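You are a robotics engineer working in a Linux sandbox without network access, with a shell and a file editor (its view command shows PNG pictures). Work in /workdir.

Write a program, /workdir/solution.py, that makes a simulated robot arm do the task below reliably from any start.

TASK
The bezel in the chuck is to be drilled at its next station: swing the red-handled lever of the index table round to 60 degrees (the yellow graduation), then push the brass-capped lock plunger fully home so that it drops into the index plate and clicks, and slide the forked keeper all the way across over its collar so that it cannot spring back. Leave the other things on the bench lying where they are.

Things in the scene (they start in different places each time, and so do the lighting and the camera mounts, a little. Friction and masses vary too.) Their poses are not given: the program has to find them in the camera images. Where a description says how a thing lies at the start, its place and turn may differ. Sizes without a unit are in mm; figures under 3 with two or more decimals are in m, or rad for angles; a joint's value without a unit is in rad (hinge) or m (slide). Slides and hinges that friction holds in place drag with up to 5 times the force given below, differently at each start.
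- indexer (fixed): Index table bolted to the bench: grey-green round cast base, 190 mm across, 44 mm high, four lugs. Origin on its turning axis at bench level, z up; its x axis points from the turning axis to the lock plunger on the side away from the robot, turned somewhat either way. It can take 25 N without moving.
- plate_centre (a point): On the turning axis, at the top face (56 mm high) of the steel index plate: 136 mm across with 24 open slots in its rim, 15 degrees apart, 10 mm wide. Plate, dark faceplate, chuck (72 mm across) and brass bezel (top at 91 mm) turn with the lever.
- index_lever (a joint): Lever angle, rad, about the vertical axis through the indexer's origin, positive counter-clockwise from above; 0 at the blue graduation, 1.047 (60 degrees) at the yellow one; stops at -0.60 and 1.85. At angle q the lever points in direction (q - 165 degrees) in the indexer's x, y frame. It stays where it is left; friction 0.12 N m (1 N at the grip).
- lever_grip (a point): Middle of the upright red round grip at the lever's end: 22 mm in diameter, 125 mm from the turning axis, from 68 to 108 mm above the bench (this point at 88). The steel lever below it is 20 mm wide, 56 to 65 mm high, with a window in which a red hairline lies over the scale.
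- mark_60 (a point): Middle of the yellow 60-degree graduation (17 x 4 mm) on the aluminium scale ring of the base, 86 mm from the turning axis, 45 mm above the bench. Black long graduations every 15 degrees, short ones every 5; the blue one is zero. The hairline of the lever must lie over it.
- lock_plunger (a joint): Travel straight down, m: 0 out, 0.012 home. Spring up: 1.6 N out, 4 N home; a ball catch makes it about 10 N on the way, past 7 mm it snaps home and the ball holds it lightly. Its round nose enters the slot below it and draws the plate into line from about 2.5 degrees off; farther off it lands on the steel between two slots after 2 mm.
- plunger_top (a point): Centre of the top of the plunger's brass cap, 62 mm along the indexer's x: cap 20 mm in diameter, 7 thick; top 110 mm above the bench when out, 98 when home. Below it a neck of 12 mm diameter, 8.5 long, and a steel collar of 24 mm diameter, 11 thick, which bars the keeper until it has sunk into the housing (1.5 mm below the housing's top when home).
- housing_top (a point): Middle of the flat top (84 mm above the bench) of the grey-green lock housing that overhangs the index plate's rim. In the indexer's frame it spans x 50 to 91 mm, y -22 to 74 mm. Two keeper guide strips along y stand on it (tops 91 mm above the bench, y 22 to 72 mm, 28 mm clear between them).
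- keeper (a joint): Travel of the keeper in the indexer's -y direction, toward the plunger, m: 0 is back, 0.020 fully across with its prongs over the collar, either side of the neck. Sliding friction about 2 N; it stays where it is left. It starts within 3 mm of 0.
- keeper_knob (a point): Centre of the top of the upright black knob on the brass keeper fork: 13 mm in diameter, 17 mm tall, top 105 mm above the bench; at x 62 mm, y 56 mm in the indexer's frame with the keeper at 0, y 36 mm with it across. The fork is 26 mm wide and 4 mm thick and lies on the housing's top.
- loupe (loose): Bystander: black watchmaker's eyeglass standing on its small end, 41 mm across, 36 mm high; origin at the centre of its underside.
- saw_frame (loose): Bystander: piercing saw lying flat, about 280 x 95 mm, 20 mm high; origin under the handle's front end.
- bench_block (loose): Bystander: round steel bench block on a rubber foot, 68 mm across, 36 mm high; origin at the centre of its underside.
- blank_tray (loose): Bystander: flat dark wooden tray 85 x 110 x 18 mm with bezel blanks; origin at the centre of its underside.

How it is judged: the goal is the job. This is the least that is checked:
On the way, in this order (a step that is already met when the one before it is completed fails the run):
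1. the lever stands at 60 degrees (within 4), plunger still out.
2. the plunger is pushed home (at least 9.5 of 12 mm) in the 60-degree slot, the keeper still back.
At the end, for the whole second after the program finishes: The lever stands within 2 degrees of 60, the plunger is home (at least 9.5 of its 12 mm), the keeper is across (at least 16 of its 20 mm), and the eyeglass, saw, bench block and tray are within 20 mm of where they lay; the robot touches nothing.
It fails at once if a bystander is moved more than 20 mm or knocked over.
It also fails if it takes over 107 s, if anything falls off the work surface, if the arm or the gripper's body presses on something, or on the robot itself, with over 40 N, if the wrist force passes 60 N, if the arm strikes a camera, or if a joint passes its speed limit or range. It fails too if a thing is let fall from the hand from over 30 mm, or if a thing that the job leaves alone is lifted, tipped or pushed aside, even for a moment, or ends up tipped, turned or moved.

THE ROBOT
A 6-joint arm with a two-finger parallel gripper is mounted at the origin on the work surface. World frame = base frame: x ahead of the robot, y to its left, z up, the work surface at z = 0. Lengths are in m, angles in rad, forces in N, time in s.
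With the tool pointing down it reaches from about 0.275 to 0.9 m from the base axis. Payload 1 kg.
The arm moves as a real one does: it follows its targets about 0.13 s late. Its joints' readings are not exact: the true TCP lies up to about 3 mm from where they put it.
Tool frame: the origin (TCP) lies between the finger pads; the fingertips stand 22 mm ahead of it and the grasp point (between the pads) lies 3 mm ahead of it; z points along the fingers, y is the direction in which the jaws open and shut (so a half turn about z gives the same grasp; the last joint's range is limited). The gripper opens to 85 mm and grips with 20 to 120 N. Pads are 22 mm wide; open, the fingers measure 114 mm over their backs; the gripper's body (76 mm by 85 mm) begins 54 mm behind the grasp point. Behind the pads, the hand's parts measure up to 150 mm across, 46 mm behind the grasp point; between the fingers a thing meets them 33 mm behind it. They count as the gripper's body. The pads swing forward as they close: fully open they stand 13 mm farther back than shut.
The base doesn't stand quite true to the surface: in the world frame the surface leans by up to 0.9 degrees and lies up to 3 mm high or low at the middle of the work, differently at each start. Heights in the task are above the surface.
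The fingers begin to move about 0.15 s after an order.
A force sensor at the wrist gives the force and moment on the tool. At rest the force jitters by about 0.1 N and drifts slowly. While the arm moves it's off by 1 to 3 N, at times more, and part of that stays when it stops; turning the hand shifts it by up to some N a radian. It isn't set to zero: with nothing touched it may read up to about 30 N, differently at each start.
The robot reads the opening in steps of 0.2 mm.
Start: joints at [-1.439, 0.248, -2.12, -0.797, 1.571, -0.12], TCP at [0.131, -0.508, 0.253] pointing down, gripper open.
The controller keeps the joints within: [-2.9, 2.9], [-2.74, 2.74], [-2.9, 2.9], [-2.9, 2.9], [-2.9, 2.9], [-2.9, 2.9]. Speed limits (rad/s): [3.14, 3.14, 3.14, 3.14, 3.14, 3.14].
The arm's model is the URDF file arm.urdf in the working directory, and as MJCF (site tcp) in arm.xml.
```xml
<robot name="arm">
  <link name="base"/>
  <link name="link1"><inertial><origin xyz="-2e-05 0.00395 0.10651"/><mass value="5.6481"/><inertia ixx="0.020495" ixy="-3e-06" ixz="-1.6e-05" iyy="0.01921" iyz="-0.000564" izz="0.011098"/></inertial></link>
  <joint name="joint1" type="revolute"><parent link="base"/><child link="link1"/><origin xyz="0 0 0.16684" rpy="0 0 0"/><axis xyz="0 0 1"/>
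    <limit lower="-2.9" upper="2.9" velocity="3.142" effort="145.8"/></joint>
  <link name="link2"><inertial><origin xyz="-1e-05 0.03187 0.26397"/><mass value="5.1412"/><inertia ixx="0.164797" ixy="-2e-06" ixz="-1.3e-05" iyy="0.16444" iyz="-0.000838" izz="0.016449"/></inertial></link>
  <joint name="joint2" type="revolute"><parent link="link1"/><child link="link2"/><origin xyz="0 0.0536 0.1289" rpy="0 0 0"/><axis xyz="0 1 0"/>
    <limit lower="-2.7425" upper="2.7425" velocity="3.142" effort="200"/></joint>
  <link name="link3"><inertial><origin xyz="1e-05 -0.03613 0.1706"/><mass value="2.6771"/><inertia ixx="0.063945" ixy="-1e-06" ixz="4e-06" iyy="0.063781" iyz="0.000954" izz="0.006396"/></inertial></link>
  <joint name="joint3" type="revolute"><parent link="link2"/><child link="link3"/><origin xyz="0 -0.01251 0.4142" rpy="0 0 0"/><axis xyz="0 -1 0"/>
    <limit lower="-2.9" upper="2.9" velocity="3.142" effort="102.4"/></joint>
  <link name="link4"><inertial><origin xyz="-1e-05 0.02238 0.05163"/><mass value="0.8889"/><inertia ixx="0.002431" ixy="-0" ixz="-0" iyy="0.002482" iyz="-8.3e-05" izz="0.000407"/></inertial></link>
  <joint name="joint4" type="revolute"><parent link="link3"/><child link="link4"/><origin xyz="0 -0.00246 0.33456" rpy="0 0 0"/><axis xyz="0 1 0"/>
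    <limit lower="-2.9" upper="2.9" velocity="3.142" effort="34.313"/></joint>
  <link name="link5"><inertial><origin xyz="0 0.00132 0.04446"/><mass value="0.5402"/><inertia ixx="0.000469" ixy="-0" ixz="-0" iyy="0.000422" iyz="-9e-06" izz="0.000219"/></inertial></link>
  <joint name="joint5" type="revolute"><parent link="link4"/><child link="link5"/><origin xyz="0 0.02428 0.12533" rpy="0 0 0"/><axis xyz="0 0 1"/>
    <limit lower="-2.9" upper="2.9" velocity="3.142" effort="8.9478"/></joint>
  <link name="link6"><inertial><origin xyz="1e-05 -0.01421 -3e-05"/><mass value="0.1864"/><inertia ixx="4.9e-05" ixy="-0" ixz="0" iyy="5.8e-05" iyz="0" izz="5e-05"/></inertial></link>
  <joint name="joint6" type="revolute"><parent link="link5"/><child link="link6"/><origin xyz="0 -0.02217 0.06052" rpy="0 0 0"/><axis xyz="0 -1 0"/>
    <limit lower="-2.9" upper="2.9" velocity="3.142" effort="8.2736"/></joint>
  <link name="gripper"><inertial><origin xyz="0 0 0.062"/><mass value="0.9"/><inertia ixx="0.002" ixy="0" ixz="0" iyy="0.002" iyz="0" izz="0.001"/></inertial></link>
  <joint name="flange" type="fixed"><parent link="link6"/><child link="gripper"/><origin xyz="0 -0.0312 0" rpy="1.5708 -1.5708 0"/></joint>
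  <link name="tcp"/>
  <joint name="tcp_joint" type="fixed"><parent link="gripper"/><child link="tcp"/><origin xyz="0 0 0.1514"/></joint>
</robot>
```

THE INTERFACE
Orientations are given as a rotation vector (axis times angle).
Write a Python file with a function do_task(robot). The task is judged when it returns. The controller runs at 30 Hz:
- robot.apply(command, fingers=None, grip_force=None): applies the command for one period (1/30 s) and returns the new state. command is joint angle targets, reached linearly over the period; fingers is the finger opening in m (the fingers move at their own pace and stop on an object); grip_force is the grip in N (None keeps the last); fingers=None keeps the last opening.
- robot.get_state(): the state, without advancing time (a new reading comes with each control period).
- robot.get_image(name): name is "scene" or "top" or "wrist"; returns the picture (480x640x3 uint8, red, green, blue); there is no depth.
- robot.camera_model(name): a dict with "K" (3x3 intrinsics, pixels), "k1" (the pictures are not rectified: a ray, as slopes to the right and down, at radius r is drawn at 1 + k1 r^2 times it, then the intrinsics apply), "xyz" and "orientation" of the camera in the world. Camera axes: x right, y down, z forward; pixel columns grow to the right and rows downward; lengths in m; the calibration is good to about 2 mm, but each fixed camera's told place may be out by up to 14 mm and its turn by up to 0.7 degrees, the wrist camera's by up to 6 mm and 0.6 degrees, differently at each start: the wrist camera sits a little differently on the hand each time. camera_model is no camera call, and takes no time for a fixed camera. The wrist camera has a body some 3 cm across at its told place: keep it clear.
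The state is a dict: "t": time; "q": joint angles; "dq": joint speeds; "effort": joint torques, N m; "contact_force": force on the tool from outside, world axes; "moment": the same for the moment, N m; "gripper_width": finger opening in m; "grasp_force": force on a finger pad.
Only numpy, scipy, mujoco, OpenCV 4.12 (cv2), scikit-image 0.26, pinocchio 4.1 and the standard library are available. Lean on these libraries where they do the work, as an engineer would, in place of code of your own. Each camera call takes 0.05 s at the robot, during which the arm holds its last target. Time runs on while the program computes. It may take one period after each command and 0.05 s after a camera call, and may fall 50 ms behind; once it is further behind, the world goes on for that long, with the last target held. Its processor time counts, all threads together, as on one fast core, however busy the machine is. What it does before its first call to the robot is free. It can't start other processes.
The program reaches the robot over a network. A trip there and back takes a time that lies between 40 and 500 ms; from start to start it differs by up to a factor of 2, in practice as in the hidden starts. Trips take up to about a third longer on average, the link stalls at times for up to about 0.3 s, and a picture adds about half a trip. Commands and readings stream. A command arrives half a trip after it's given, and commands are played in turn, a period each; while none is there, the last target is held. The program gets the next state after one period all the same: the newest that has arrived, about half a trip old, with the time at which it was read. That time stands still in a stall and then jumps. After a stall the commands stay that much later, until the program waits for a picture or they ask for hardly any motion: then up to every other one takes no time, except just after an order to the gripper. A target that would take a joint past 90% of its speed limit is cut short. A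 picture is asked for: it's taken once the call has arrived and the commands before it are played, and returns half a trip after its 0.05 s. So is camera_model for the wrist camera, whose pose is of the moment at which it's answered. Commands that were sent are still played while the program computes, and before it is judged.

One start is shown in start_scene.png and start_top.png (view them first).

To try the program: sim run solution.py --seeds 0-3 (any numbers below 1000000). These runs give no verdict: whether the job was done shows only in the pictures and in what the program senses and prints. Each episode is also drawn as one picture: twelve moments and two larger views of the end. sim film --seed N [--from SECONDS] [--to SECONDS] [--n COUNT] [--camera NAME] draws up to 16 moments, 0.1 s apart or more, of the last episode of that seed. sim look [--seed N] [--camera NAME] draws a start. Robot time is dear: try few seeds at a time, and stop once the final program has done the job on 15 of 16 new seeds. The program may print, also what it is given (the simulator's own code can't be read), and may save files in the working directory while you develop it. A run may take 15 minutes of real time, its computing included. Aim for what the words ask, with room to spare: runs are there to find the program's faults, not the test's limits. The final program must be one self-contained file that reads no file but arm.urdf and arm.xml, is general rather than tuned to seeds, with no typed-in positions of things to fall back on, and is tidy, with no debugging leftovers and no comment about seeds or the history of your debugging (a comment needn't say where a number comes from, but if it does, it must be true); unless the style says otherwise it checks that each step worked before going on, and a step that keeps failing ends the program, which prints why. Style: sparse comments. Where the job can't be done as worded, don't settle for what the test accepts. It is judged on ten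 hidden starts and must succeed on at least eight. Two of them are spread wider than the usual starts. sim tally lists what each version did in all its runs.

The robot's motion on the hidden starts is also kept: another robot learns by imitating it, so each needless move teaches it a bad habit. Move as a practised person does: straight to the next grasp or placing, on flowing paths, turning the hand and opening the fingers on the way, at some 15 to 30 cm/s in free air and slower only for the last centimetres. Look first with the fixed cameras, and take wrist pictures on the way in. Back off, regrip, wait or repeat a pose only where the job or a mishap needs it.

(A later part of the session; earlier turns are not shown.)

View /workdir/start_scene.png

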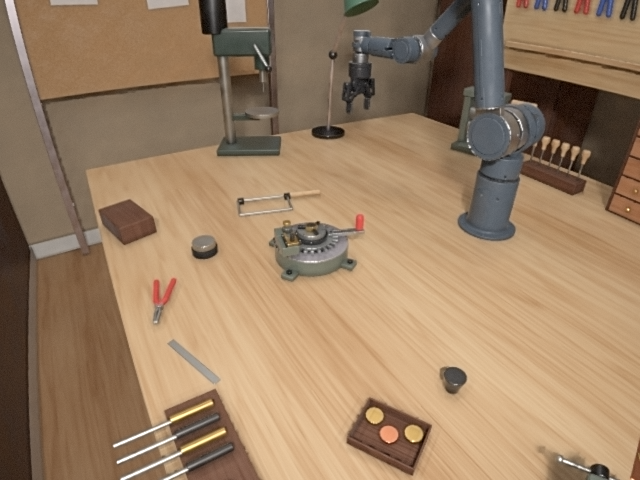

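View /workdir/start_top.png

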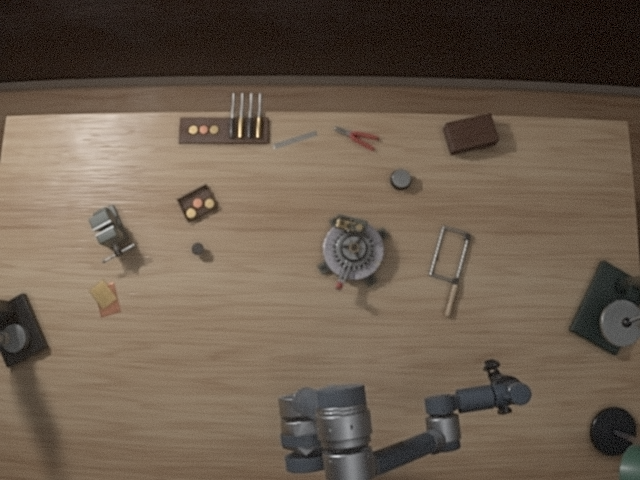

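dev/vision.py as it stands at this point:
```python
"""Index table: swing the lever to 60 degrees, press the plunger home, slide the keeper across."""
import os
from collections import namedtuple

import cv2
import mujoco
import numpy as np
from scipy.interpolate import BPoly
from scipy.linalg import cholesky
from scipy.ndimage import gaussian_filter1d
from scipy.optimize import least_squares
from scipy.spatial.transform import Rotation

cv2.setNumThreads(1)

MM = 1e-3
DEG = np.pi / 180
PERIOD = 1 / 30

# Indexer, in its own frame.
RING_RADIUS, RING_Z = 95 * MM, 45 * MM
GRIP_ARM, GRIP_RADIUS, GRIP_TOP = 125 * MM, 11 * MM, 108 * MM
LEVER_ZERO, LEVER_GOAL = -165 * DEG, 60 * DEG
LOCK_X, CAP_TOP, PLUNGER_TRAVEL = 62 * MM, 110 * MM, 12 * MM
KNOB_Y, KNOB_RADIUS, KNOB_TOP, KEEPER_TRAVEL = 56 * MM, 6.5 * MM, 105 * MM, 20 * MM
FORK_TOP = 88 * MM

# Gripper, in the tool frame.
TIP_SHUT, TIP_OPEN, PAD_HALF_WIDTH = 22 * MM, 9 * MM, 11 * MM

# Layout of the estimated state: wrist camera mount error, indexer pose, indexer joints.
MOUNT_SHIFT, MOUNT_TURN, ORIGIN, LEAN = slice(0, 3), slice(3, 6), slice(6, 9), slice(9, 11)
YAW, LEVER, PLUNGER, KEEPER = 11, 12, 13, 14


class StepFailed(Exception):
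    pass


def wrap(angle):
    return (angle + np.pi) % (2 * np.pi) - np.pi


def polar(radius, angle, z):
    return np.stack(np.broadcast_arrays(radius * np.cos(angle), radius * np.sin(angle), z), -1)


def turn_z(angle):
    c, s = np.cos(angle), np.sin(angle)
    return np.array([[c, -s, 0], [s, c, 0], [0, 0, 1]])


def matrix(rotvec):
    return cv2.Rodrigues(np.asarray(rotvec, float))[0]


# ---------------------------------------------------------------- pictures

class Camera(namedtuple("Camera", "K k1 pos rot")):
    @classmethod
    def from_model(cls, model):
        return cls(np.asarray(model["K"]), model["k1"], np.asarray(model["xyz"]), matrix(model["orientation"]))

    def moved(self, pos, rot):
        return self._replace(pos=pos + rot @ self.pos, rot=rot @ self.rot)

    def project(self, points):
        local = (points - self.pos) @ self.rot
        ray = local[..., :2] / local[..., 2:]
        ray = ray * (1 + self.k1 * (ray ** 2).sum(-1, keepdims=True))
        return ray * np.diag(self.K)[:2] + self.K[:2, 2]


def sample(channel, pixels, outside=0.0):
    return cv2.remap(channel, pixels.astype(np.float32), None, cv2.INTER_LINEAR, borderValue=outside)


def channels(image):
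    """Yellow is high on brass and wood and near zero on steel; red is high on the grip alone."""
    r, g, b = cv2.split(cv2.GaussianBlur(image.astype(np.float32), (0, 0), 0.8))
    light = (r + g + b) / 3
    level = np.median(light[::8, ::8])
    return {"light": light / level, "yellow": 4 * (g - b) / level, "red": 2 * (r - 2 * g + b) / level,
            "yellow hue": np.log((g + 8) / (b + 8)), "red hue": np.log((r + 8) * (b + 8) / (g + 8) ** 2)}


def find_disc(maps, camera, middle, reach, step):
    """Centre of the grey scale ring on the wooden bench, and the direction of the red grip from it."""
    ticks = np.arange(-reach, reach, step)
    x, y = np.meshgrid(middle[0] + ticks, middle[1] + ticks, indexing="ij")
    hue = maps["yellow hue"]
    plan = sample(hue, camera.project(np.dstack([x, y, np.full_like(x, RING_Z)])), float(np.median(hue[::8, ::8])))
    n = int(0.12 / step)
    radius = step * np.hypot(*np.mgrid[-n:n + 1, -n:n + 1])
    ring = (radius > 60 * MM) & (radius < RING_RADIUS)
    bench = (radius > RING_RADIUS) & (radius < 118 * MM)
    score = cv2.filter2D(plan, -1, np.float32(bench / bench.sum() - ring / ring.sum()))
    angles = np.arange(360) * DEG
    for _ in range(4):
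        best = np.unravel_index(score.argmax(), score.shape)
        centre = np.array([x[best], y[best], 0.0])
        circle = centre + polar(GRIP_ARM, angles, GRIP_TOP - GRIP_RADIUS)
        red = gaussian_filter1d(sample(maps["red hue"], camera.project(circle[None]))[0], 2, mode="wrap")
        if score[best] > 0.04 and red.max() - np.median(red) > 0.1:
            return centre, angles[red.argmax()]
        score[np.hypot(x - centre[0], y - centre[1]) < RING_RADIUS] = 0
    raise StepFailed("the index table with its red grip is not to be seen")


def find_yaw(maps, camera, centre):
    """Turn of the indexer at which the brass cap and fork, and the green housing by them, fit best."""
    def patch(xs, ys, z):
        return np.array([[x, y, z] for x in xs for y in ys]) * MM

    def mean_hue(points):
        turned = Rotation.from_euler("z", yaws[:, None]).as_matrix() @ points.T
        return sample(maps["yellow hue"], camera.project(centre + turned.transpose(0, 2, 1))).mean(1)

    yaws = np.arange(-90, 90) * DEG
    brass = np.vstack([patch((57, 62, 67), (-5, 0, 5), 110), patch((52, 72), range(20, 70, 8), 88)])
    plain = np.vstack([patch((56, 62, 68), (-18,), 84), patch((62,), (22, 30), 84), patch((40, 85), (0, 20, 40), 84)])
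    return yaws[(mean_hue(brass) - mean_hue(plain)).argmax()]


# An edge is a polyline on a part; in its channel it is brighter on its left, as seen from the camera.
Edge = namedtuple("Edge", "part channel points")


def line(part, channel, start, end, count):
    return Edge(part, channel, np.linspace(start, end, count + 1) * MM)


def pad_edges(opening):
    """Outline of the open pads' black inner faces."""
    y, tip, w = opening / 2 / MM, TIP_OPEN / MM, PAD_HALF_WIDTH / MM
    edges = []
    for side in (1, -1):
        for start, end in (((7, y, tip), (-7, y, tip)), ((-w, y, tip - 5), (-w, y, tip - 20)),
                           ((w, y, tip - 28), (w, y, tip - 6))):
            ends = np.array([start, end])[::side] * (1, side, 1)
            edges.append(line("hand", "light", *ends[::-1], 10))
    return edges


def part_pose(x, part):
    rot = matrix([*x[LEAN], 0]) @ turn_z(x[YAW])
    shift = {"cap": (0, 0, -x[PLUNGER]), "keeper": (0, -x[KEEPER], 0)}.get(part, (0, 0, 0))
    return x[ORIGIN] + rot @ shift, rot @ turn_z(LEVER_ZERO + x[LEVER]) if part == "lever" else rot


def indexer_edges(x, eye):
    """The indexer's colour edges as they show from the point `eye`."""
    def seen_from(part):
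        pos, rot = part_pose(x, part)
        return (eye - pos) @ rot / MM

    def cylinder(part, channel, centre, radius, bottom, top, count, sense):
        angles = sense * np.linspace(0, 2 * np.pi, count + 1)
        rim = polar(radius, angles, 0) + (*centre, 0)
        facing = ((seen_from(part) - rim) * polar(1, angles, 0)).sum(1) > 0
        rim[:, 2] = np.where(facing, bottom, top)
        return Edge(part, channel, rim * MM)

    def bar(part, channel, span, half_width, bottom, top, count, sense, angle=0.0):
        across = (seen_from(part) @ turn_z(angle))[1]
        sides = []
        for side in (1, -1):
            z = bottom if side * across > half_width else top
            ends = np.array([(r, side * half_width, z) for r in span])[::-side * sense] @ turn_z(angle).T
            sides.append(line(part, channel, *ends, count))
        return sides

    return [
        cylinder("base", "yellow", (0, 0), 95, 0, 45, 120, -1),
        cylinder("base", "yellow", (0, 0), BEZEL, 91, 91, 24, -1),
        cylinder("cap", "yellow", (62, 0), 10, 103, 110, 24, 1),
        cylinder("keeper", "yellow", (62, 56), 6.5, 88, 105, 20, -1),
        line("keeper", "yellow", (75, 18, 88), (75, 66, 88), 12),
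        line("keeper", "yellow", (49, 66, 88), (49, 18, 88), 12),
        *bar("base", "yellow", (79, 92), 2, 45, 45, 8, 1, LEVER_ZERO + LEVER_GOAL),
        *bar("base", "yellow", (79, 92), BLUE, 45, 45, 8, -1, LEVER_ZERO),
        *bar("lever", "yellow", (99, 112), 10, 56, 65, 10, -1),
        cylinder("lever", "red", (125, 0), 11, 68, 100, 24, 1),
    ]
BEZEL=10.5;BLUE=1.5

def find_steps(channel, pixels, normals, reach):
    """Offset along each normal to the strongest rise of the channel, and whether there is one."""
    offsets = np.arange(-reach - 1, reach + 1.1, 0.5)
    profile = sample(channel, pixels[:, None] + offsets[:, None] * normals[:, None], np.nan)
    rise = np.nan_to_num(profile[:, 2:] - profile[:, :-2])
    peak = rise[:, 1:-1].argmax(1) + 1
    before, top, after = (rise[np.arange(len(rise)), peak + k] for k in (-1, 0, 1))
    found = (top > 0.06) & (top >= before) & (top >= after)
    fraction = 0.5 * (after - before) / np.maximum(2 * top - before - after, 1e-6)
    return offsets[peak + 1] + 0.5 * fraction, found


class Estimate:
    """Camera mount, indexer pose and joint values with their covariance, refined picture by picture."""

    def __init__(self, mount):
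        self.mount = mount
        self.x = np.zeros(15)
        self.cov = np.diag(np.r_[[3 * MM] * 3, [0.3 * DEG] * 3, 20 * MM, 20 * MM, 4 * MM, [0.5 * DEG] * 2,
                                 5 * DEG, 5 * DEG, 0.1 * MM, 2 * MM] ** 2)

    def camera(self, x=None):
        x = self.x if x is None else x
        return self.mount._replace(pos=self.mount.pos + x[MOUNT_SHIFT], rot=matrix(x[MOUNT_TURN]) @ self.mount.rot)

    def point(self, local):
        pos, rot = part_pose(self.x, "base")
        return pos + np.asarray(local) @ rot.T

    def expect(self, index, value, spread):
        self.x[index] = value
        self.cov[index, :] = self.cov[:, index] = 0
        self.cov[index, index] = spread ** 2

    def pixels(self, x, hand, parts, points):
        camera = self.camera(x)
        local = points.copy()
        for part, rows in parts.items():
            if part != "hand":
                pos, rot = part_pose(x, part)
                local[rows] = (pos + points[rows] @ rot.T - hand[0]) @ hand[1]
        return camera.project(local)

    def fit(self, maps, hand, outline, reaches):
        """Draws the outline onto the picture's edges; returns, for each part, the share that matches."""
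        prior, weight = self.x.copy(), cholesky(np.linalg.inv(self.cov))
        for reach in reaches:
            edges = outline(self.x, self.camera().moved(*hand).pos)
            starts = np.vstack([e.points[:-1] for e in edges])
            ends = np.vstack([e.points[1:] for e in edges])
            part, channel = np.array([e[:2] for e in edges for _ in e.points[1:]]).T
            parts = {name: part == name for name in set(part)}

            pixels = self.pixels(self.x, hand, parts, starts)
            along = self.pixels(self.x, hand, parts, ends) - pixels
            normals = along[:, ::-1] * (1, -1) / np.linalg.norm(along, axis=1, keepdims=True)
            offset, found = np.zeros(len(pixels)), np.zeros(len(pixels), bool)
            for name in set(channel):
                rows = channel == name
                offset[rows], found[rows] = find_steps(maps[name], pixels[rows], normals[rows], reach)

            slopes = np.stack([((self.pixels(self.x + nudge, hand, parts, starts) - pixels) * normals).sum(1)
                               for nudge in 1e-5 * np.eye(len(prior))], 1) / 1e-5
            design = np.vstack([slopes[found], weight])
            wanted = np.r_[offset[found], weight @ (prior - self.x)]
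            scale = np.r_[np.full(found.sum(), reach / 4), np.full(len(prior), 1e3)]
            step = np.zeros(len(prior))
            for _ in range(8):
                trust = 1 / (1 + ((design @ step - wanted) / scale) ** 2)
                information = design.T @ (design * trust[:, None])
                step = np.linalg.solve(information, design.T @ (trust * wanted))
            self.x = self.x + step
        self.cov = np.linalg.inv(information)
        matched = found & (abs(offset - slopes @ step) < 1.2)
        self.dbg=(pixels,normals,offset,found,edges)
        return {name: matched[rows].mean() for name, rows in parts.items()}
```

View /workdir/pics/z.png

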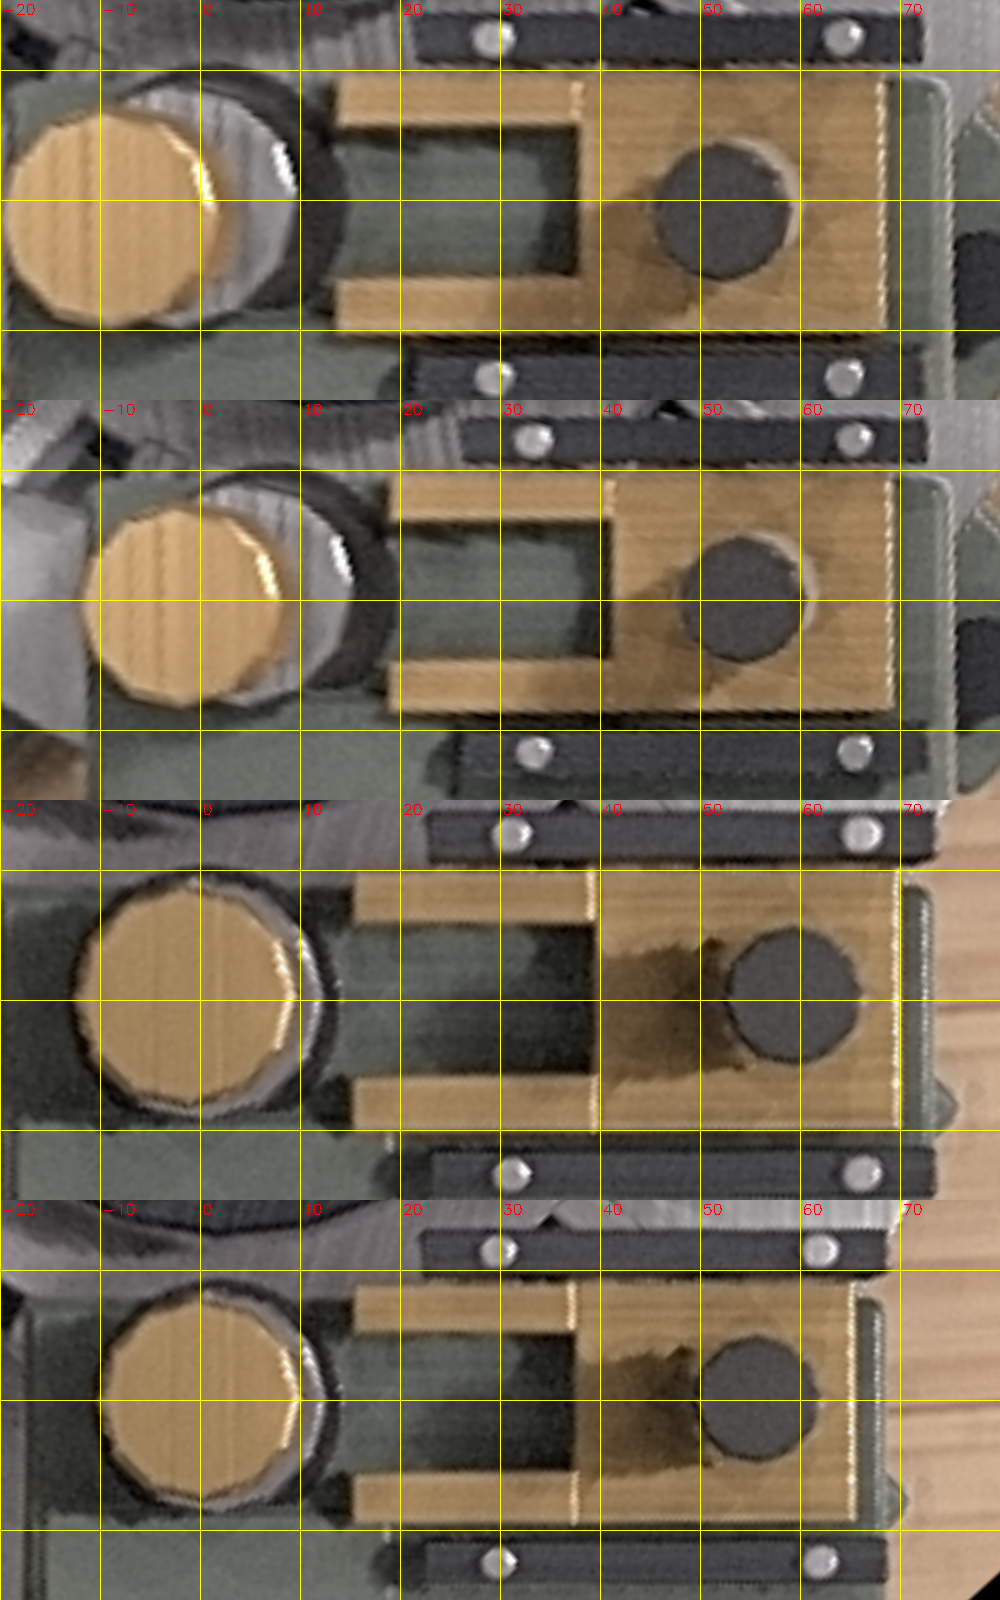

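```bash
cd /workdir; python - <<'E'
s=open('dev/vision.py').read()
a=s.index('def pad_edges');b=s.index('def part_pose')
s=s[:a]+'''def pad_edges(opening):
    """Outline of the open pads against the bench: tip, far side and near corner of each."""
    y, tip, w = opening / 2 / MM, TIP_OPEN / MM, PAD_HALF_WIDTH / MM
    outline = (((-7, y, tip), (7, y, tip)), ((-w, y, tip - 22), (-w, y, tip - 5)),
               ((w, y + 1, tip - 1), (w, y + 5, tip - 1)))
    return [line("hand", "light", *np.array(ends)[::side] * (1, side, 1), 10) for side in (1, -1) for ends in outline]


'''+s[b:]
a=s.index('    def cylinder');b=s.index('    def bar')
s=s[:a]+'''    def cylinder(part, channel, centre, radius, bottom, top, degrees):
        angles = np.array(degrees) * DEG
        rim = polar(radius, angles, 0) + (*centre, 0)
        facing = ((seen_from(part) - rim) * polar(1, angles, 0)).sum(1) > 0
        rim[:, 2] = np.where(facing, bottom, top)
        return Edge(part, channel, rim * MM)

    def grip_sides():
        axis = np.array([GRIP_ARM / MM, 0, 0])
        towards = seen_from("lever") - axis
        bearing = np.arctan2(towards[1], towards[0])
        spread = np.arccos(min(GRIP_RADIUS / MM / np.hypot(*towards[:2]), 1))
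        return [line("lever", "red", *axis + polar(GRIP_RADIUS / MM, bearing + side * spread, [78, 98][::side]), 10)
                for side in (1, -1)]

'''+s[b:]
a=s.index('    return [\n        cylinder');b=s.index('def find_steps')
s=s[:a]+'''    return [
        cylinder("base", "yellow", (0, 0), 95, 0, 45, range(340, 55, -2)),
        cylinder("base", "yellow", (0, 0), 11.3, 91, 91, range(360, -1, -15)),
        cylinder("cap", "yellow hue", (62, 0), 10, 103, 110, range(0, 361, 15)),
        line("keeper", "yellow hue", (75, 24, 88), (75, 66, 88), 10),
        line("keeper", "yellow hue", (49, 66, 88), (49, 24, 88), 10),
        line("keeper", "yellow hue", (57, 40, 88), (68, 40, 88), 10),
        line("keeper", "yellow hue", (73, 70, 88), (52, 70, 88), 10),
        *bar("base", "yellow", (79, 92), 2, 45, 45, 8, 1, LEVER_ZERO + LEVER_GOAL),
        *bar("base", "yellow", (79, 92), 2, 45, 45, 8, -1, LEVER_ZERO),
        *bar("lever", "yellow", (99, 112), 10, 56, 65, 10, -1),
        *grip_sides(),
    ]


'''+s[b:]
open('dev/vision.py','w').write(s)
E
python dev/t3.py | sed 's/np.str_//g;s/np.float64//g'
```

View /workdir/pics/o10.png

```text
{('hand'): (0.8166666666666667)}
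    0.39(10) -0.56(9) -0.14(10) 0.28(10) 0.00(0) -0.09(10)
[ 6.74 -1.33  0.74  0.06  0.17 -0.18  0.    0.    0.    0.    0.    0.    0.    0.    0.  ]
[  6.74  -1.33   0.74   0.06   0.17  -0.18 567.     1.     0.     0.     0.   -32.    10.     0.     0.  ]
{('cap'): (0.3333333333333333), ('keeper'): (0.5), ('lever'): (0.8), ('base'): (0.8282828282828283)} 0.06730151176452637
    -0.01(108) -0.21(24) -0.56(16) 0.00(0) -1.13(10) -0.07(10) 0.00(0) -0.15(8) -0.30(8) 0.03(8) 0.02(8) -0.18(10) -0.06(10) 0.94(10) 1.55(9)
[  6.9   -1.54   0.72  -0.01   0.12  -0.21 564.83   2.79  -5.02   0.21  -0.24 -31.45   9.84  -0.     3.42]
{('cap'): (0.0), ('keeper'): (0.0), ('lever'): (0.675), ('base'): (0.7727272727272727)} 0.05606484413146973
    0.06(98) 0.13(24) 0.00(0) 0.00(0) 0.00(0) 0.00(0) 0.00(0) 0.10(8) 0.05(8) -0.49(8) -0.37(8) -0.21(10) -0.15(10) 1.58(10) 1.23(10)
[  7.11  -1.84   0.73  -0.1    0.04  -0.27 564.42   2.18  -4.73   0.17  -0.18 -31.46   9.81  -0.     3.34]
{('cap'): (0.2916666666666667), ('keeper'): (0.375), ('lever'): (0.025), ('base'): (0.6363636363636364)} 0.04421257972717285
    -0.00(87) -0.04(24) 0.34(17) 0.00(0) -1.41(10) -0.04(10) -1.47(6) 0.01(8) -0.18(8) 0.00(0) 0.00(0) 0.00(0) 0.20(3) 0.00(0) 0.00(0)
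[  7.34  -1.83   1.19  -0.03  -0.13  -0.37 563.45   3.75  -4.77   0.23  -0.11 -31.37   9.82  -0.01   3.22]
{('cap'): (0.20833333333333334), ('keeper'): (0.5), ('lever'): (0.275), ('base'): (0.5050505050505051)} 0.05202627182006836
    -0.15(63) -0.03(24) 0.28(6) 0.00(0) -0.96(10) -0.02(10) -1.21(2) 0.00(0) 0.00(0) 0.08(8) -0.38(8) -0.11(10) 0.00(0) 0.62(1) 1.40(10)
[  7.04  -1.53   1.21   0.08  -0.03  -0.34 562.75   4.09  -5.06   0.33  -0.25 -31.4    9.76  -0.01   3.2 ]
{('hand'): (0.7833333333333333)}
    0.27(10) -0.95(8) 0.03(10) 0.19(10) -2.12(4) -0.48(10)
[ 1.93 -0.63  4.34 -0.13  0.11  0.1   0.    0.    0.    0.    0.    0.    0.    0.    0.  ]
[  1.93  -0.63   4.34  -0.13   0.11   0.1  619.    -4.     0.     0.     0.    -7.   -15.     0.     0.  ]
{('cap'): (0.25), ('keeper'): (0.5), ('lever'): (0.75), ('base'): (0.8181818181818182)} 0.07220888137817383
    -0.02(106) -0.24(24) -0.66(11) 0.00(0) -0.53(10) -0.11(10) 0.00(0) 0.02(8) -0.10(8) -0.07(8) 0.05(8) -0.33(10) -0.66(10) 1.93(9) 0.54(10)
[  2.3   -0.81   4.45  -0.2   -0.05   0.08 621.95  -1.45  -6.67   0.16  -0.6   -4.21 -18.03  -0.01   2.41]
{('cap'): (0.0), ('keeper'): (0.0), ('lever'): (0.6), ('base'): (0.7525252525252525)} 0.040756940841674805
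    0.03(94) 0.11(24) 0.00(0) 0.00(0) 0.00(0) 0.00(0) 0.00(0) 0.30(8) 0.16(8) -0.53(8) -0.34(8) -0.80(10) -0.60(10) 1.99(4) 0.09(7)
[  2.32  -1.15   4.34  -0.31  -0.03   0.02 622.04  -2.13  -6.6    0.13  -0.63  -4.18 -18.04  -0.01   2.32]
{('cap'): (0.625), ('keeper'): (0.475), ('lever'): (0.25), ('base'): (0.6666666666666666)} 0.04884076118469238
    -0.02(92) 0.04(24) -0.54(20) 0.00(0) -1.24(10) -0.02(10) -1.29(10) 0.00(0) 0.00(0) -0.43(8) -0.09(8) 0.00(0) -0.73(10) 0.00(0) 0.00(0)
[  2.45  -1.34   4.57  -0.33  -0.12  -0.09 620.97  -0.76  -6.26   0.09  -0.58  -3.92 -18.02  -0.01   2.07]
{('cap'): (0.5833333333333334), ('keeper'): (0.375), ('lever'): (0.25), ('base'): (0.6363636363636364)} 0.056688547134399414
    -0.07(88) 0.19(24) 1.05(22) 0.00(0) -1.43(10) -0.16(10) -1.14(10) 0.00(0) 0.00(0) -0.56(8) -0.24(8) -0.17(10) -2.03(7) 0.00(0) 1.65(6)
[  2.2   -1.31   4.42  -0.33  -0.01  -0.07 620.79  -1.38  -6.34   0.09  -0.72  -4.   -18.04  -0.01   2.02]
```

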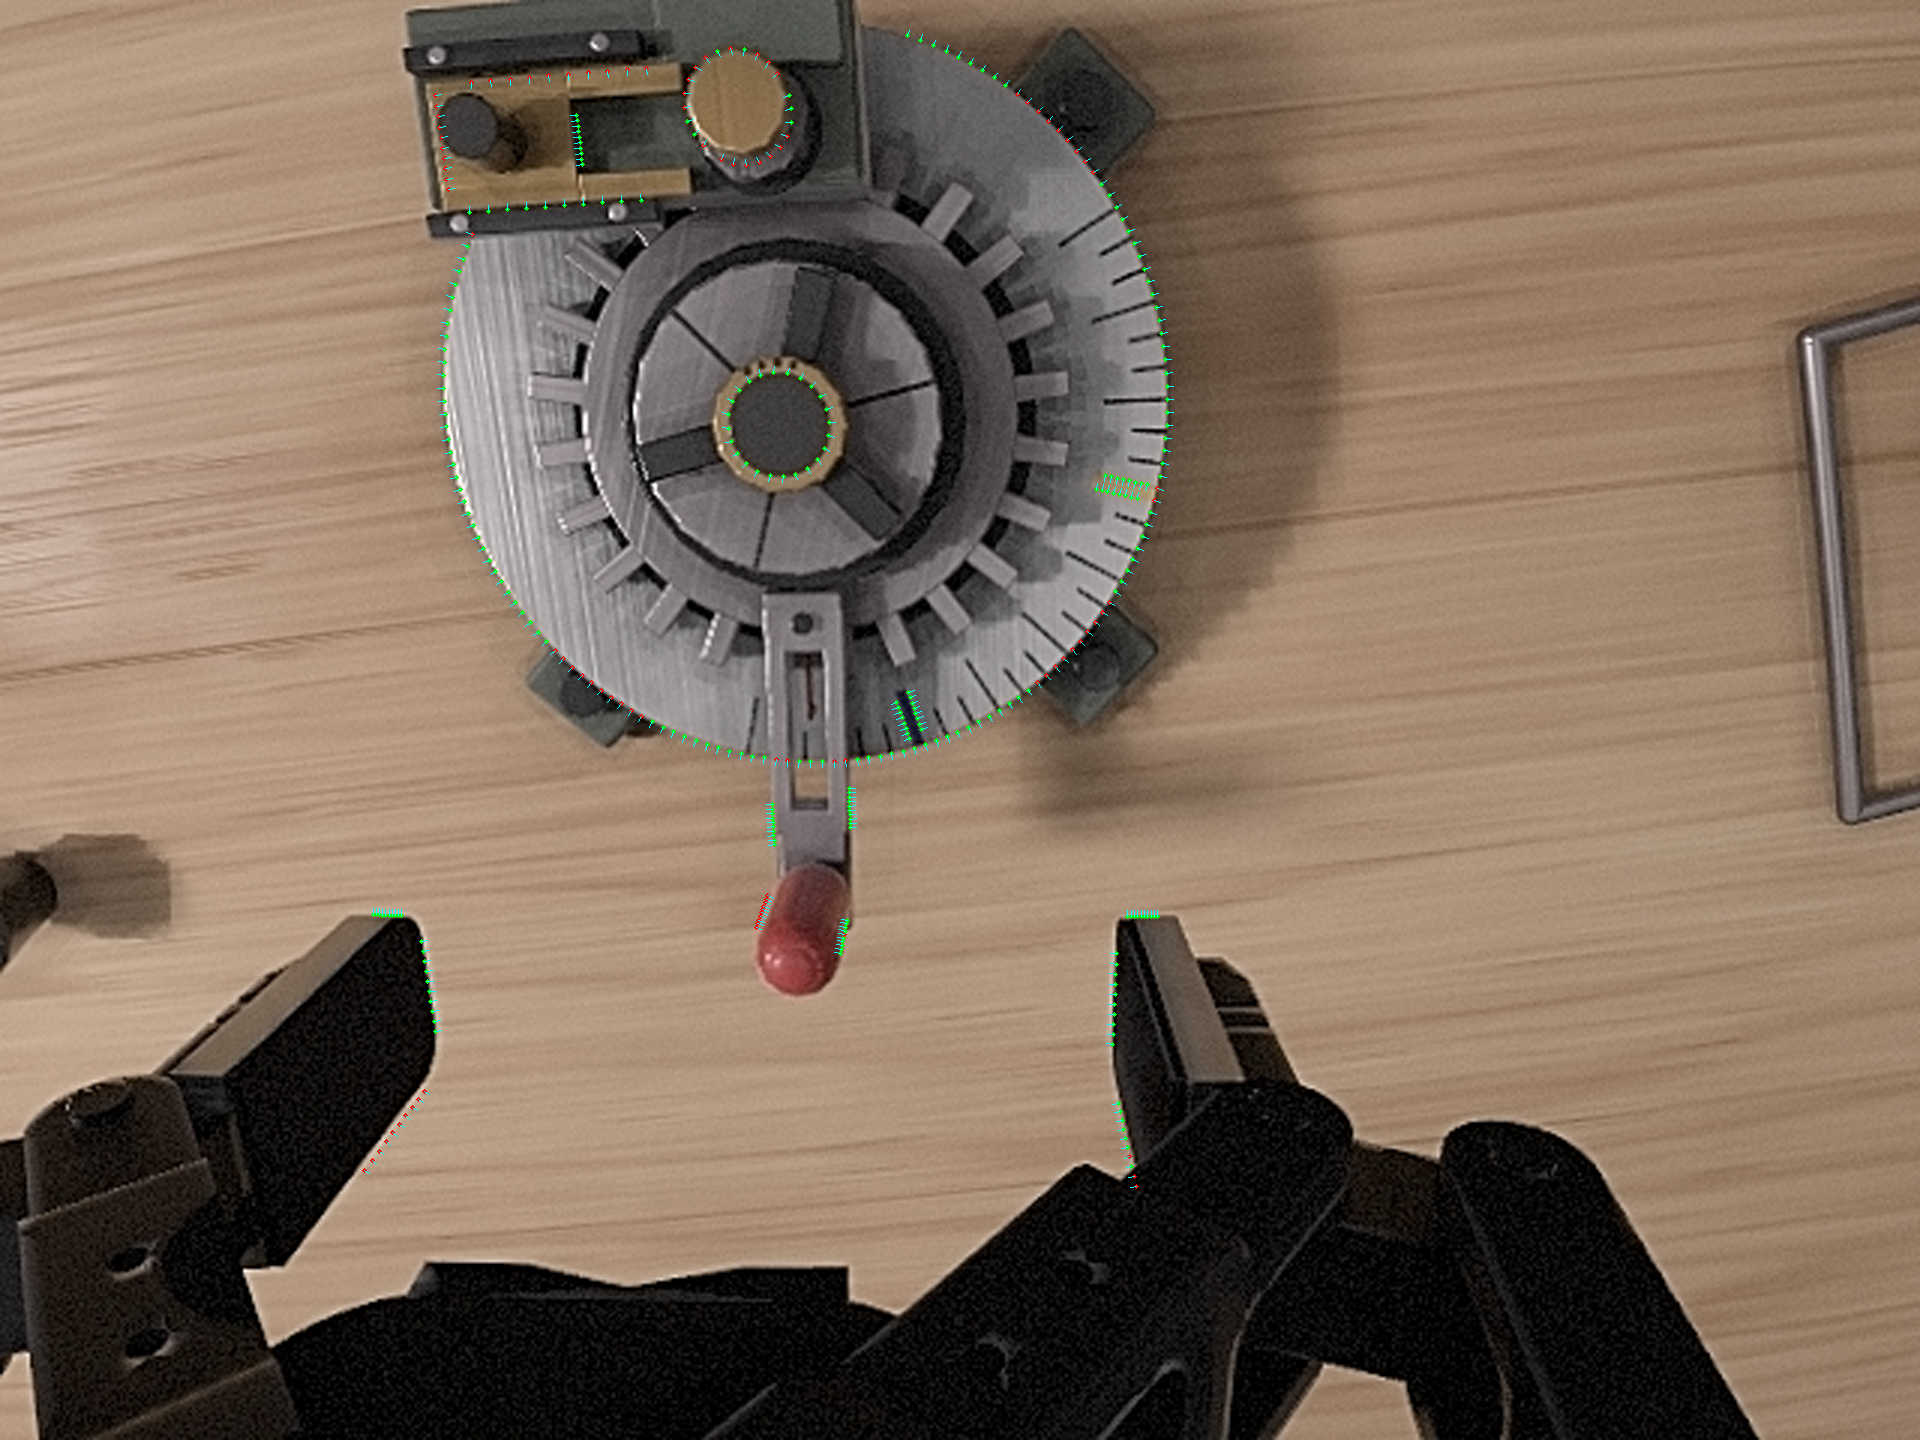

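```bash
cd /workdir; sed -i 's/"cap", "yellow hue", (62, 0), 10,/"cap", "yellow", (62, 0), 9.5,/; s/"keeper", "yellow hue"/"keeper", "yellow"/; s/((w, y + 1, tip - 1), (w, y + 5, tip - 1))/((8.7, y + 1, tip - 1), (8.7, y + 5, tip - 1))/; s/(-w, y, tip - 22)/(-w, y, tip - 19)/' dev/vision.py
python dev/t3.py | sed 's/np.str_//g;s/np.float64//g'
cat > dev/arm.py <<'E'


# ---------------------------------------------------------------- motion

def hand_down(yaw):
    return turn_z(yaw) @ np.diag([1.0, -1.0, -1.0])


def bezier(*poses, count=200):
    return BPoly(np.array(poses, float)[:, None], [0, 1])(np.linspace(0, 1, count))


def pace(path, speed, end_speed=0.0, start_speed=0.0, accel=0.7):
    """Resamples a path of (x, y, z, yaw) poses to one pose a period, with gentle ramps."""
    steps = np.linalg.norm(np.diff(path, axis=0) * (1, 1, 1, 0.1), axis=1)
    s = np.r_[0, np.cumsum(steps)]
    grid = np.linspace(0, s[-1], 600)
    v = np.minimum.reduce([np.full_like(grid, speed), np.sqrt(start_speed ** 2 + 2 * accel * grid),
                           np.sqrt(end_speed ** 2 + accel * (s[-1] - grid))])
    t = np.r_[0, np.cumsum(2 * np.diff(grid) / (v[1:] + v[:-1]))]
    ticks = np.linspace(0, t[-1], max(int(np.ceil(t[-1] / PERIOD)), 1) + 1)[1:]
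    travelled = np.interp(ticks, t, grid)
    return np.stack([np.interp(travelled, s, column) for column in path.T], 1)


class Arm:
    """Moves the downward-pointing hand; a pose is the place of the shut fingertips and the hand's yaw."""

    def __init__(self, robot, model):
        self.robot, self.model, self.data = robot, model, mujoco.MjData(model)
        self.state = robot.get_state()
        self.q = np.array(self.state["q"])
        pos, rot = self.forward(self.q)
        yaw = np.arctan2(rot[1, 0], rot[0, 0])
        self.pose = np.r_[pos - (0, 0, TIP_SHUT), yaw]
        self.lean = Rotation.from_matrix(rot @ hand_down(yaw).T).as_rotvec()

    def forward(self, q):
        self.data.qpos[:] = q
        mujoco.mj_kinematics(self.model, self.data)
        return self.data.site("tcp").xpos.copy(), self.data.site("tcp").xmat.reshape(3, 3).copy()

    def inverse(self, pos, rot):
        q, jacobian = self.q.copy(), np.zeros((6, 6))
        for _ in range(10):
            at, facing = self.forward(q)
            error = np.r_[pos - at, Rotation.from_matrix(rot @ facing.T).as_rotvec()]
            if abs(error).max() < 1e-5 and abs(q).max() < 2.87:
                return q
            mujoco.mj_comPos(self.model, self.data)
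            mujoco.mj_jacSite(self.model, self.data, jacobian[:3], jacobian[3:], self.data.site("tcp").id)
            q += np.linalg.solve(jacobian, error)
        raise StepFailed(f"the hand cannot reach {pos.round(3)}")

    def step(self, pose, **gripper):
        self.lean *= 0.9
        self.q = self.inverse(pose[:3] + (0, 0, TIP_SHUT), matrix(self.lean) @ hand_down(pose[3]))
        self.pose = np.array(pose)
        self.state = self.robot.apply(self.q, **gripper)

    def follow(self, poses, **gripper):
        for pose in poses:
            self.step(pose, **gripper)
            gripper = {}

    def hold(self, seconds, **gripper):
        self.follow([self.pose] * max(round(seconds / PERIOD), 1), **gripper)

    def tip(self):
        pos, rot = self.forward(self.state["q"])
        return pos + TIP_SHUT * rot[:, 2]

    def photograph(self):
        """A wrist picture and the hand's pose in it."""
        image = self.robot.get_image("wrist")
        self.step(self.pose)
        return channels(image), self.forward(self.state["q"])
E
cat > dev/exp.py <<'E'

def do_task(robot):
    model = mujoco.MjModel.from_xml_path("arm.xml")
    arm = Arm(robot, model)
    top = channels(robot.get_image("top"))
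    wrist = Camera.from_model(robot.camera_model("wrist"))
    pos, rot = arm.forward(robot.get_state()["q"])
    e = Estimate(wrist.moved(-rot.T @ pos, rot.T))
    centre, a = find_disc(top, Camera.from_model(robot.camera_model("top")), (0.55, 0), 0.5, 3*MM)
    look = np.r_[centre + polar(0.05, a, 0.21), wrap(a + np.pi)]
    arm.follow(pace(bezier(arm.pose, look), 0.3)); arm.hold(0.2)
    maps, hand = arm.photograph()
    print(e.fit(maps, hand, lambda x, eye: pad_edges(arm.state['gripper_width']), (20, 10, 4, 2)))
    cam = e.camera().moved(*hand); c, a = find_disc(maps, cam, centre, .18, .002); y = find_yaw(maps, cam, c)
    e.x[ORIGIN] = c; e.x[YAW] = y; e.x[LEVER] = wrap(a - y - LEVER_ZERO)
    U=np.array([1e3]*3+[1/DEG]*3+[1e3]*3+[1/DEG]*4+[1e3]*2)
    def rep(n,r=None): print(n,round(arm.state['t'],2),(e.x*U).round(1).tolist(),r and {str(k):round(float(v),2) for k,v in r.items()}); MARK.append((n,len(LOG),e.x.copy()))
    rep('look',e.fit(maps, hand, indexer_edges, (8, 5, 3, 2)))
    def at(q, r=GRIP_ARM): return np.r_[e.point(polar(r, LEVER_ZERO + q, 0.074)), e.x[YAW] + LEVER_ZERO + q + np.pi]
    def P(x,y,z,yaw=90): return np.r_[e.point(np.array([x,y,z])*MM), e.x[YAW]+yaw*DEG]
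    up=np.array([0,0,1.,0])
    g = at(e.x[LEVER])
    arm.follow(pace(bezier(arm.pose, g+0.11*up, g+0.07*up, g), 0.22), fingers=0.05)
    arm.hold(0.2, fingers=0.0, grip_force=20)
    maps, hand = arm.photograph()
    e.cov[6:9,6:9]+=np.eye(3)*(.5e-3)**2;e.expect(LEVER,e.x[LEVER],2*DEG)
    rep('grip',e.fit(maps, hand, indexer_edges, (5, 3, 2)))
    arm.hold(0.3);print(arm.state['gripper_width'])
    loc=(arm.pose[:3]-e.x[ORIGIN])@part_pose(e.x,'base')[1];r=np.hypot(*loc[:2]);q0=wrap(np.arctan2(loc[1],loc[0])-LEVER_ZERO);print(r,q0/DEG)
    path=np.array([at(q,r) for q in np.linspace(q0,LEVER_GOAL,100)]);path+=np.linspace(1,0,100)[:,None]*(arm.pose-path[0])
    arm.follow(pace(path,0.15,accel=0.4));arm.hold(0.15);arm.hold(0.2,fingers=0.05)
    maps, hand = arm.photograph()
    e.cov[6:9,6:9]+=np.eye(3)*(.5e-3)**2;e.expect(LEVER,LEVER_GOAL,2*DEG)
    rep('swung',e.fit(maps, hand, indexer_edges, (8, 5, 3, 2)))
    if abs(e.x[LEVER]-LEVER_GOAL)>1.5*DEG: return
    g=P(62,0,116)
    poses=pace(bezier(arm.pose,arm.pose+0.09*up,arm.pose+0.08*up,g+0.04*up,g),0.22)
    k=np.argmax(poses[:,2]>e.x[8]+0.118);arm.follow(poses[:k]);arm.follow(poses[k:],fingers=0.0,grip_force=60);arm.hold(0.8)
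    def creep(g,v,lim):
        f0=arm.state['contact_force'].copy()
        for p in pace(bezier(arm.pose,g),v):
            arm.step(p)
            if np.linalg.norm(arm.state['contact_force']-f0)>lim:break
        arm.hold(1.0)
    rep('press');creep(P(62,0,95),0.004,14);rep('pressed')
    g=P(62,80,94)
    arm.follow(pace(bezier(arm.pose,P(62,0,128),P(62,0,122),P(62,84,122),P(62,82,128),g),0.2));arm.hold(0.8)
    rep('push');creep(P(62,50.5,94),0.006,13);rep('pushed')
    arm.follow(pace(bezier(arm.pose,P(62,62,100),P(62,62,140),P(62,0,165)),0.2));arm.hold(0.2)
    maps, hand = arm.photograph()
    e.cov[6:9,6:9]+=np.eye(3)*(.5e-3)**2;e.expect(KEEPER,0.02,.003);e.expect(PLUNGER,0.012,.003)
    rep('end',e.fit(maps, hand, indexer_edges, (8, 5, 3, 2)))
E
cat > dev/rec.py <<'E'


import pickle as _pk
LOG=[];MARK=[];PICS=[];CAMS={}
class _Rec:
    def __init__(s,r): s.r=r
    def apply(s,q,fingers=None,grip_force=None):
        st=s.r.apply(q,fingers=fingers,grip_force=grip_force);LOG.append((np.array(q),st,fingers));return st
    def get_state(s): return s.r.get_state()
    def get_image(s,n):
        im=s.r.get_image(n);PICS.append((n,im,len(LOG)));return im
    def camera_model(s,n):
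        c=s.r.camera_model(n);CAMS[n]=(c,s.r.get_state());return c
_task=do_task
def do_task(robot):
    try: _task(_Rec(robot))
    finally:
        import time as _t
        name=f"data/run_{_t.time_ns()}.pkl";print('log',name)
        _pk.dump(dict(log=LOG,mark=MARK,pics=PICS,cams=CAMS),open(name,'wb'))
E
cat dev/vision.py dev/arm.py dev/exp.py dev/rec.py > dev/p2.py; sim run dev/p2.py --seeds 2-3
```

```text
{('hand'): (0.9333333333333333)}
    -0.16(10) 0.18(10) 0.10(10) -0.10(10) 0.10(10) 0.86(9)
[ 5.05 -0.88  0.39  0.1   0.08 -0.04  0.    0.    0.    0.    0.    0.    0.    0.    0.  ]
[  5.05  -0.88   0.39   0.1    0.08  -0.04 565.     1.     0.     0.     0.   -33.    11.     0.     0.  ]
{('keeper'): (0.95), ('lever'): (0.65), ('cap'): (0.9583333333333334), ('base'): (0.8232323232323232)} 0.0676116943359375
    -0.08(108) -0.05(24) -0.04(24) -0.83(10) -0.27(10) -0.67(10) -0.49(10) -0.10(8) -0.29(8) 0.15(8) -0.03(8) -0.14(10) -0.14(10) 0.97(10) 1.55(10)
[  5.02  -1.15   0.25   0.01   0.11  -0.09 563.     2.62  -4.42   0.35  -0.   -31.71   9.92  -0.01   1.41]
{('keeper'): (0.0), ('lever'): (0.675), ('cap'): (0.0), ('base'): (0.7727272727272727)} 0.036325693130493164
    -0.00(98) 0.13(24) 0.00(0) 0.00(0) 0.00(0) 0.00(0) 0.00(0) 0.05(8) 0.08(8) -0.39(8) -0.45(8) -0.26(10) -0.13(10) 1.45(10) 1.50(10)
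[  5.29  -1.45   0.31  -0.09   0.01  -0.15 562.35   1.98  -4.3    0.25   0.02 -31.65   9.88  -0.01   1.43]
{('keeper'): (0.95), ('lever'): (0.05), ('cap'): (0.7083333333333334), ('base'): (0.6212121212121212)} 0.03280067443847656
    -0.08(87) -0.01(24) 0.59(24) -0.64(10) -0.11(10) -0.89(10) -0.33(10) -0.09(8) -0.14(8) 0.00(0) 0.00(0) 0.00(0) 0.22(3) 0.00(0) 0.00(0)
[  5.39  -1.12   0.54   0.05  -0.07  -0.13 562.29   2.74  -4.17   0.39   0.04 -31.73   9.89  -0.     1.48]
{('keeper'): (0.95), ('lever'): (0.275), ('cap'): (0.3333333333333333), ('base'): (0.5)} 0.05528616905212402
    -0.19(63) 0.03(24) 0.11(8) -0.52(10) -0.10(10) -0.83(10) -0.66(10) 0.00(0) 0.00(0) 0.31(8) -0.57(8) -0.16(10) 0.00(0) 1.07(1) 1.39(10)
[  5.03  -0.94   0.41   0.12   0.08  -0.12 562.59   2.98  -4.12   0.47  -0.14 -31.79   9.83  -0.     1.47]
{('hand'): (1.0)}
    -0.12(10) 0.19(10) 0.19(10) -0.47(10) 0.60(10) 0.16(10)
[ 0.23 -0.44  4.03 -0.12  0.01  0.18  0.    0.    0.    0.    0.    0.    0.    0.    0.  ]
[  0.23  -0.44   4.03  -0.12   0.01   0.18 617.    -4.     0.     0.     0.    -7.   -15.     0.     0.  ]
{('keeper'): (0.925), ('lever'): (0.7), ('cap'): (0.7083333333333334), ('base'): (0.8080808080808081)} 0.059068918228149414
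    -0.06(107) -0.16(24) 0.21(23) -0.88(10) 0.00(10) -0.62(10) -0.48(8) -0.06(8) -0.16(8) 0.15(8) -0.10(8) -0.34(10) -0.79(10) 1.98(8) 0.56(10)
[  0.43  -0.64   4.04  -0.2   -0.07   0.14 620.07  -1.36  -6.07   0.24  -0.37  -4.44 -17.82  -0.     0.74]
{('keeper'): (0.0), ('lever'): (0.6), ('cap'): (0.0), ('base'): (0.7424242424242424)} 0.04525613784790039
    0.04(91) 0.15(24) 0.00(0) 0.00(0) 0.00(0) 0.00(0) 0.00(0) 0.10(8) 0.37(8) -0.23(8) -0.61(8) -1.01(10) -0.46(10) 1.89(5) 0.59(7)
[  0.53  -1.     3.95  -0.32  -0.09   0.08 619.87  -2.11  -6.22   0.17  -0.41  -4.33 -17.9   -0.01   0.76]
{('keeper'): (0.775), ('lever'): (0.25), ('cap'): (0.9583333333333334), ('base'): (0.6464646464646465)} 0.044872283935546875
    -0.03(93) 0.07(24) -0.06(24) -0.74(10) -0.62(10) -0.34(10) -1.40(10) 0.00(0) 0.00(0) -0.28(8) -0.37(8) 0.00(0) -0.61(10) 0.00(0) 0.00(0)
[  0.38  -1.11   3.86  -0.35  -0.02   0.04 619.99  -1.86  -5.66   0.1   -0.46  -4.18 -17.87  -0.     0.82]
{('keeper'): (0.85), ('lever'): (0.25), ('cap'): (0.9583333333333334), ('base'): (0.6060606060606061)} 0.04661726951599121
    -0.11(87) 0.09(24) 0.56(24) -0.80(10) -0.71(10) -0.14(10) 0.04(10) 0.00(0) 0.00(0) -0.40(8) -0.47(8) -0.13(10) -2.15(9) 0.00(0) 1.72(5)
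[  0.18  -0.98   3.75  -0.32   0.07   0.09 620.28  -2.78  -5.9    0.13  -0.57  -4.31 -17.89   0.01   0.88]
seed 2: ran (24.56 s)
  peaks (forces smoothed over 0.04 s; joint_speed as a share of its limit): {'wrist_N': 22.51, 'joint_speed': 0.39}
  printed:
    {np.str_('hand'): np.float64(0.9333333333333333)}
    look 4.41 [5.0, -1.2, 0.3, 0.0, 0.1, -0.1, 563.1, 2.8, -4.2, 0.3, 0.0, -31.7, 9.9, -0.0, 1.5] {'base': 0.82, 'cap': 1.0, 'keeper': 1.0, 'lever': 0.82}
    grip 6.51 [5.7, -2.1, 0.4, -0.3, -0.1, -0.3, 562.0, 1.4, -3.6, 0.0, 0.2, -31.5, 9.3, -0.0, 1.5] {'base': 0.48, 'cap': 0.0, 'keeper': 0.0, 'lever': 0.33}
    0.0213
    0.12425860282398003 9.144076979176328
    swung 9.28 [5.6, -2.2, 0.4, -0.2, -0.1, -0.5, 563.9, 2.1, -4.0, 0.1, 0.1, -31.3, 58.8, -0.0, 1.5] {'base': 0.42, 'cap': 0.0, 'keeper': 0.0, 'lever': 0.4}
    press 11.57 [5.6, -2.2, 0.4, -0.2, -0.1, -0.5, 563.9, 2.1, -4.0, 0.1, 0.1, -31.3, 58.8, -0.0, 1.5] None
    pressed 15.14 [5.6, -2.2, 0.4, -0.2, -0.1, -0.5, 563.9, 2.1, -4.0, 0.1, 0.1, -31.3, 58.8, -0.0, 1.5] None
    push 16.94 [5.6, -2.2, 0.4, -0.2, -0.1, -0.5, 563.9, 2.1, -4.0, 0.1, 0.1, -31.3, 58.8, -0.0, 1.5] None
    pushed 21.18 [5.6, -2.2, 0.4, -0.2, -0.1, -0.5, 563.9, 2.1, -4.0, 0.1, 0.1, -31.3, 58.8, -0.0, 1.5] None
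    end 22.92 [5.4, -1.9, 0.4, -0.1, -0.0, -0.5, 563.1, 2.4, -3.7, 0.2, -0.2, -31.3, 58.9, 0.9, 20.0] {'base': 0.59, 'cap': 0.71, 'keeper': 0.35, 'lever': 0.0}
    log data/run_1799217558799568374.pkl
seed 3: ran (27.19 s)
  peaks (forces smoothed over 0.04 s; joint_speed as a share of its limit): {'wrist_N': 21.39, 'joint_speed': 0.37}
  printed:
    {np.str_('hand'): np.float64(1.0)}
    look 5.0 [0.5, -0.7, 4.1, -0.2, -0.1, 0.1, 620.2, -1.2, -6.0, 0.3, -0.4, -4.4, -17.9, -0.0, 0.6] {'cap': 0.75, 'base': 0.82, 'lever': 0.72, 'keeper': 0.95}
    grip 7.31 [0.8, -2.2, 3.7, -0.7, -0.1, -0.1, 620.1, -3.9, -5.1, -0.2, -0.3, -4.1, -18.1, -0.0, 0.6] {'cap': 0.0, 'base': 0.45, 'lever': 0.45, 'keeper': 0.0}
    0.0213
    0.12523965645486446 -19.13022517666931
    swung 10.82 [0.5, -2.0, 3.5, -0.6, 0.0, -0.2, 621.7, -3.5, -5.3, -0.1, -0.6, -4.0, 59.1, -0.0, 0.6] {'cap': 0.0, 'base': 0.39, 'lever': 0.3, 'keeper': 0.0}
    press 13.12 [0.5, -2.0, 3.5, -0.6, 0.0, -0.2, 621.7, -3.5, -5.3, -0.1, -0.6, -4.0, 59.1, -0.0, 0.6] None
    pressed 16.82 [0.5, -2.0, 3.5, -0.6, 0.0, -0.2, 621.7, -3.5, -5.3, -0.1, -0.6, -4.0, 59.1, -0.0, 0.6] None
    push 18.62 [0.5, -2.0, 3.5, -0.6, 0.0, -0.2, 621.7, -3.5, -5.3, -0.1, -0.6, -4.0, 59.1, -0.0, 0.6] None
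    pushed 23.42 [0.5, -2.0, 3.5, -0.6, 0.0, -0.2, 621.7, -3.5, -5.3, -0.1, -0.6, -4.0, 59.1, -0.0, 0.6] None
    end 25.39 [0.3, -1.6, 3.6, -0.4, 0.1, -0.2, 621.3, -3.5, -5.1, 0.0, -0.8, -4.1, 59.3, 1.5, 20.0] {'cap': 0.62, 'base': 0.58, 'lever': 0.0, 'keeper': 0.38}
    log data/run_1799217562034533772.pkl
seed 2 drawn, picture: /workdir/pics/film_6_2.png
seed 3 drawn, picture: /workdir/pics/film_6_3.png
2 run
```

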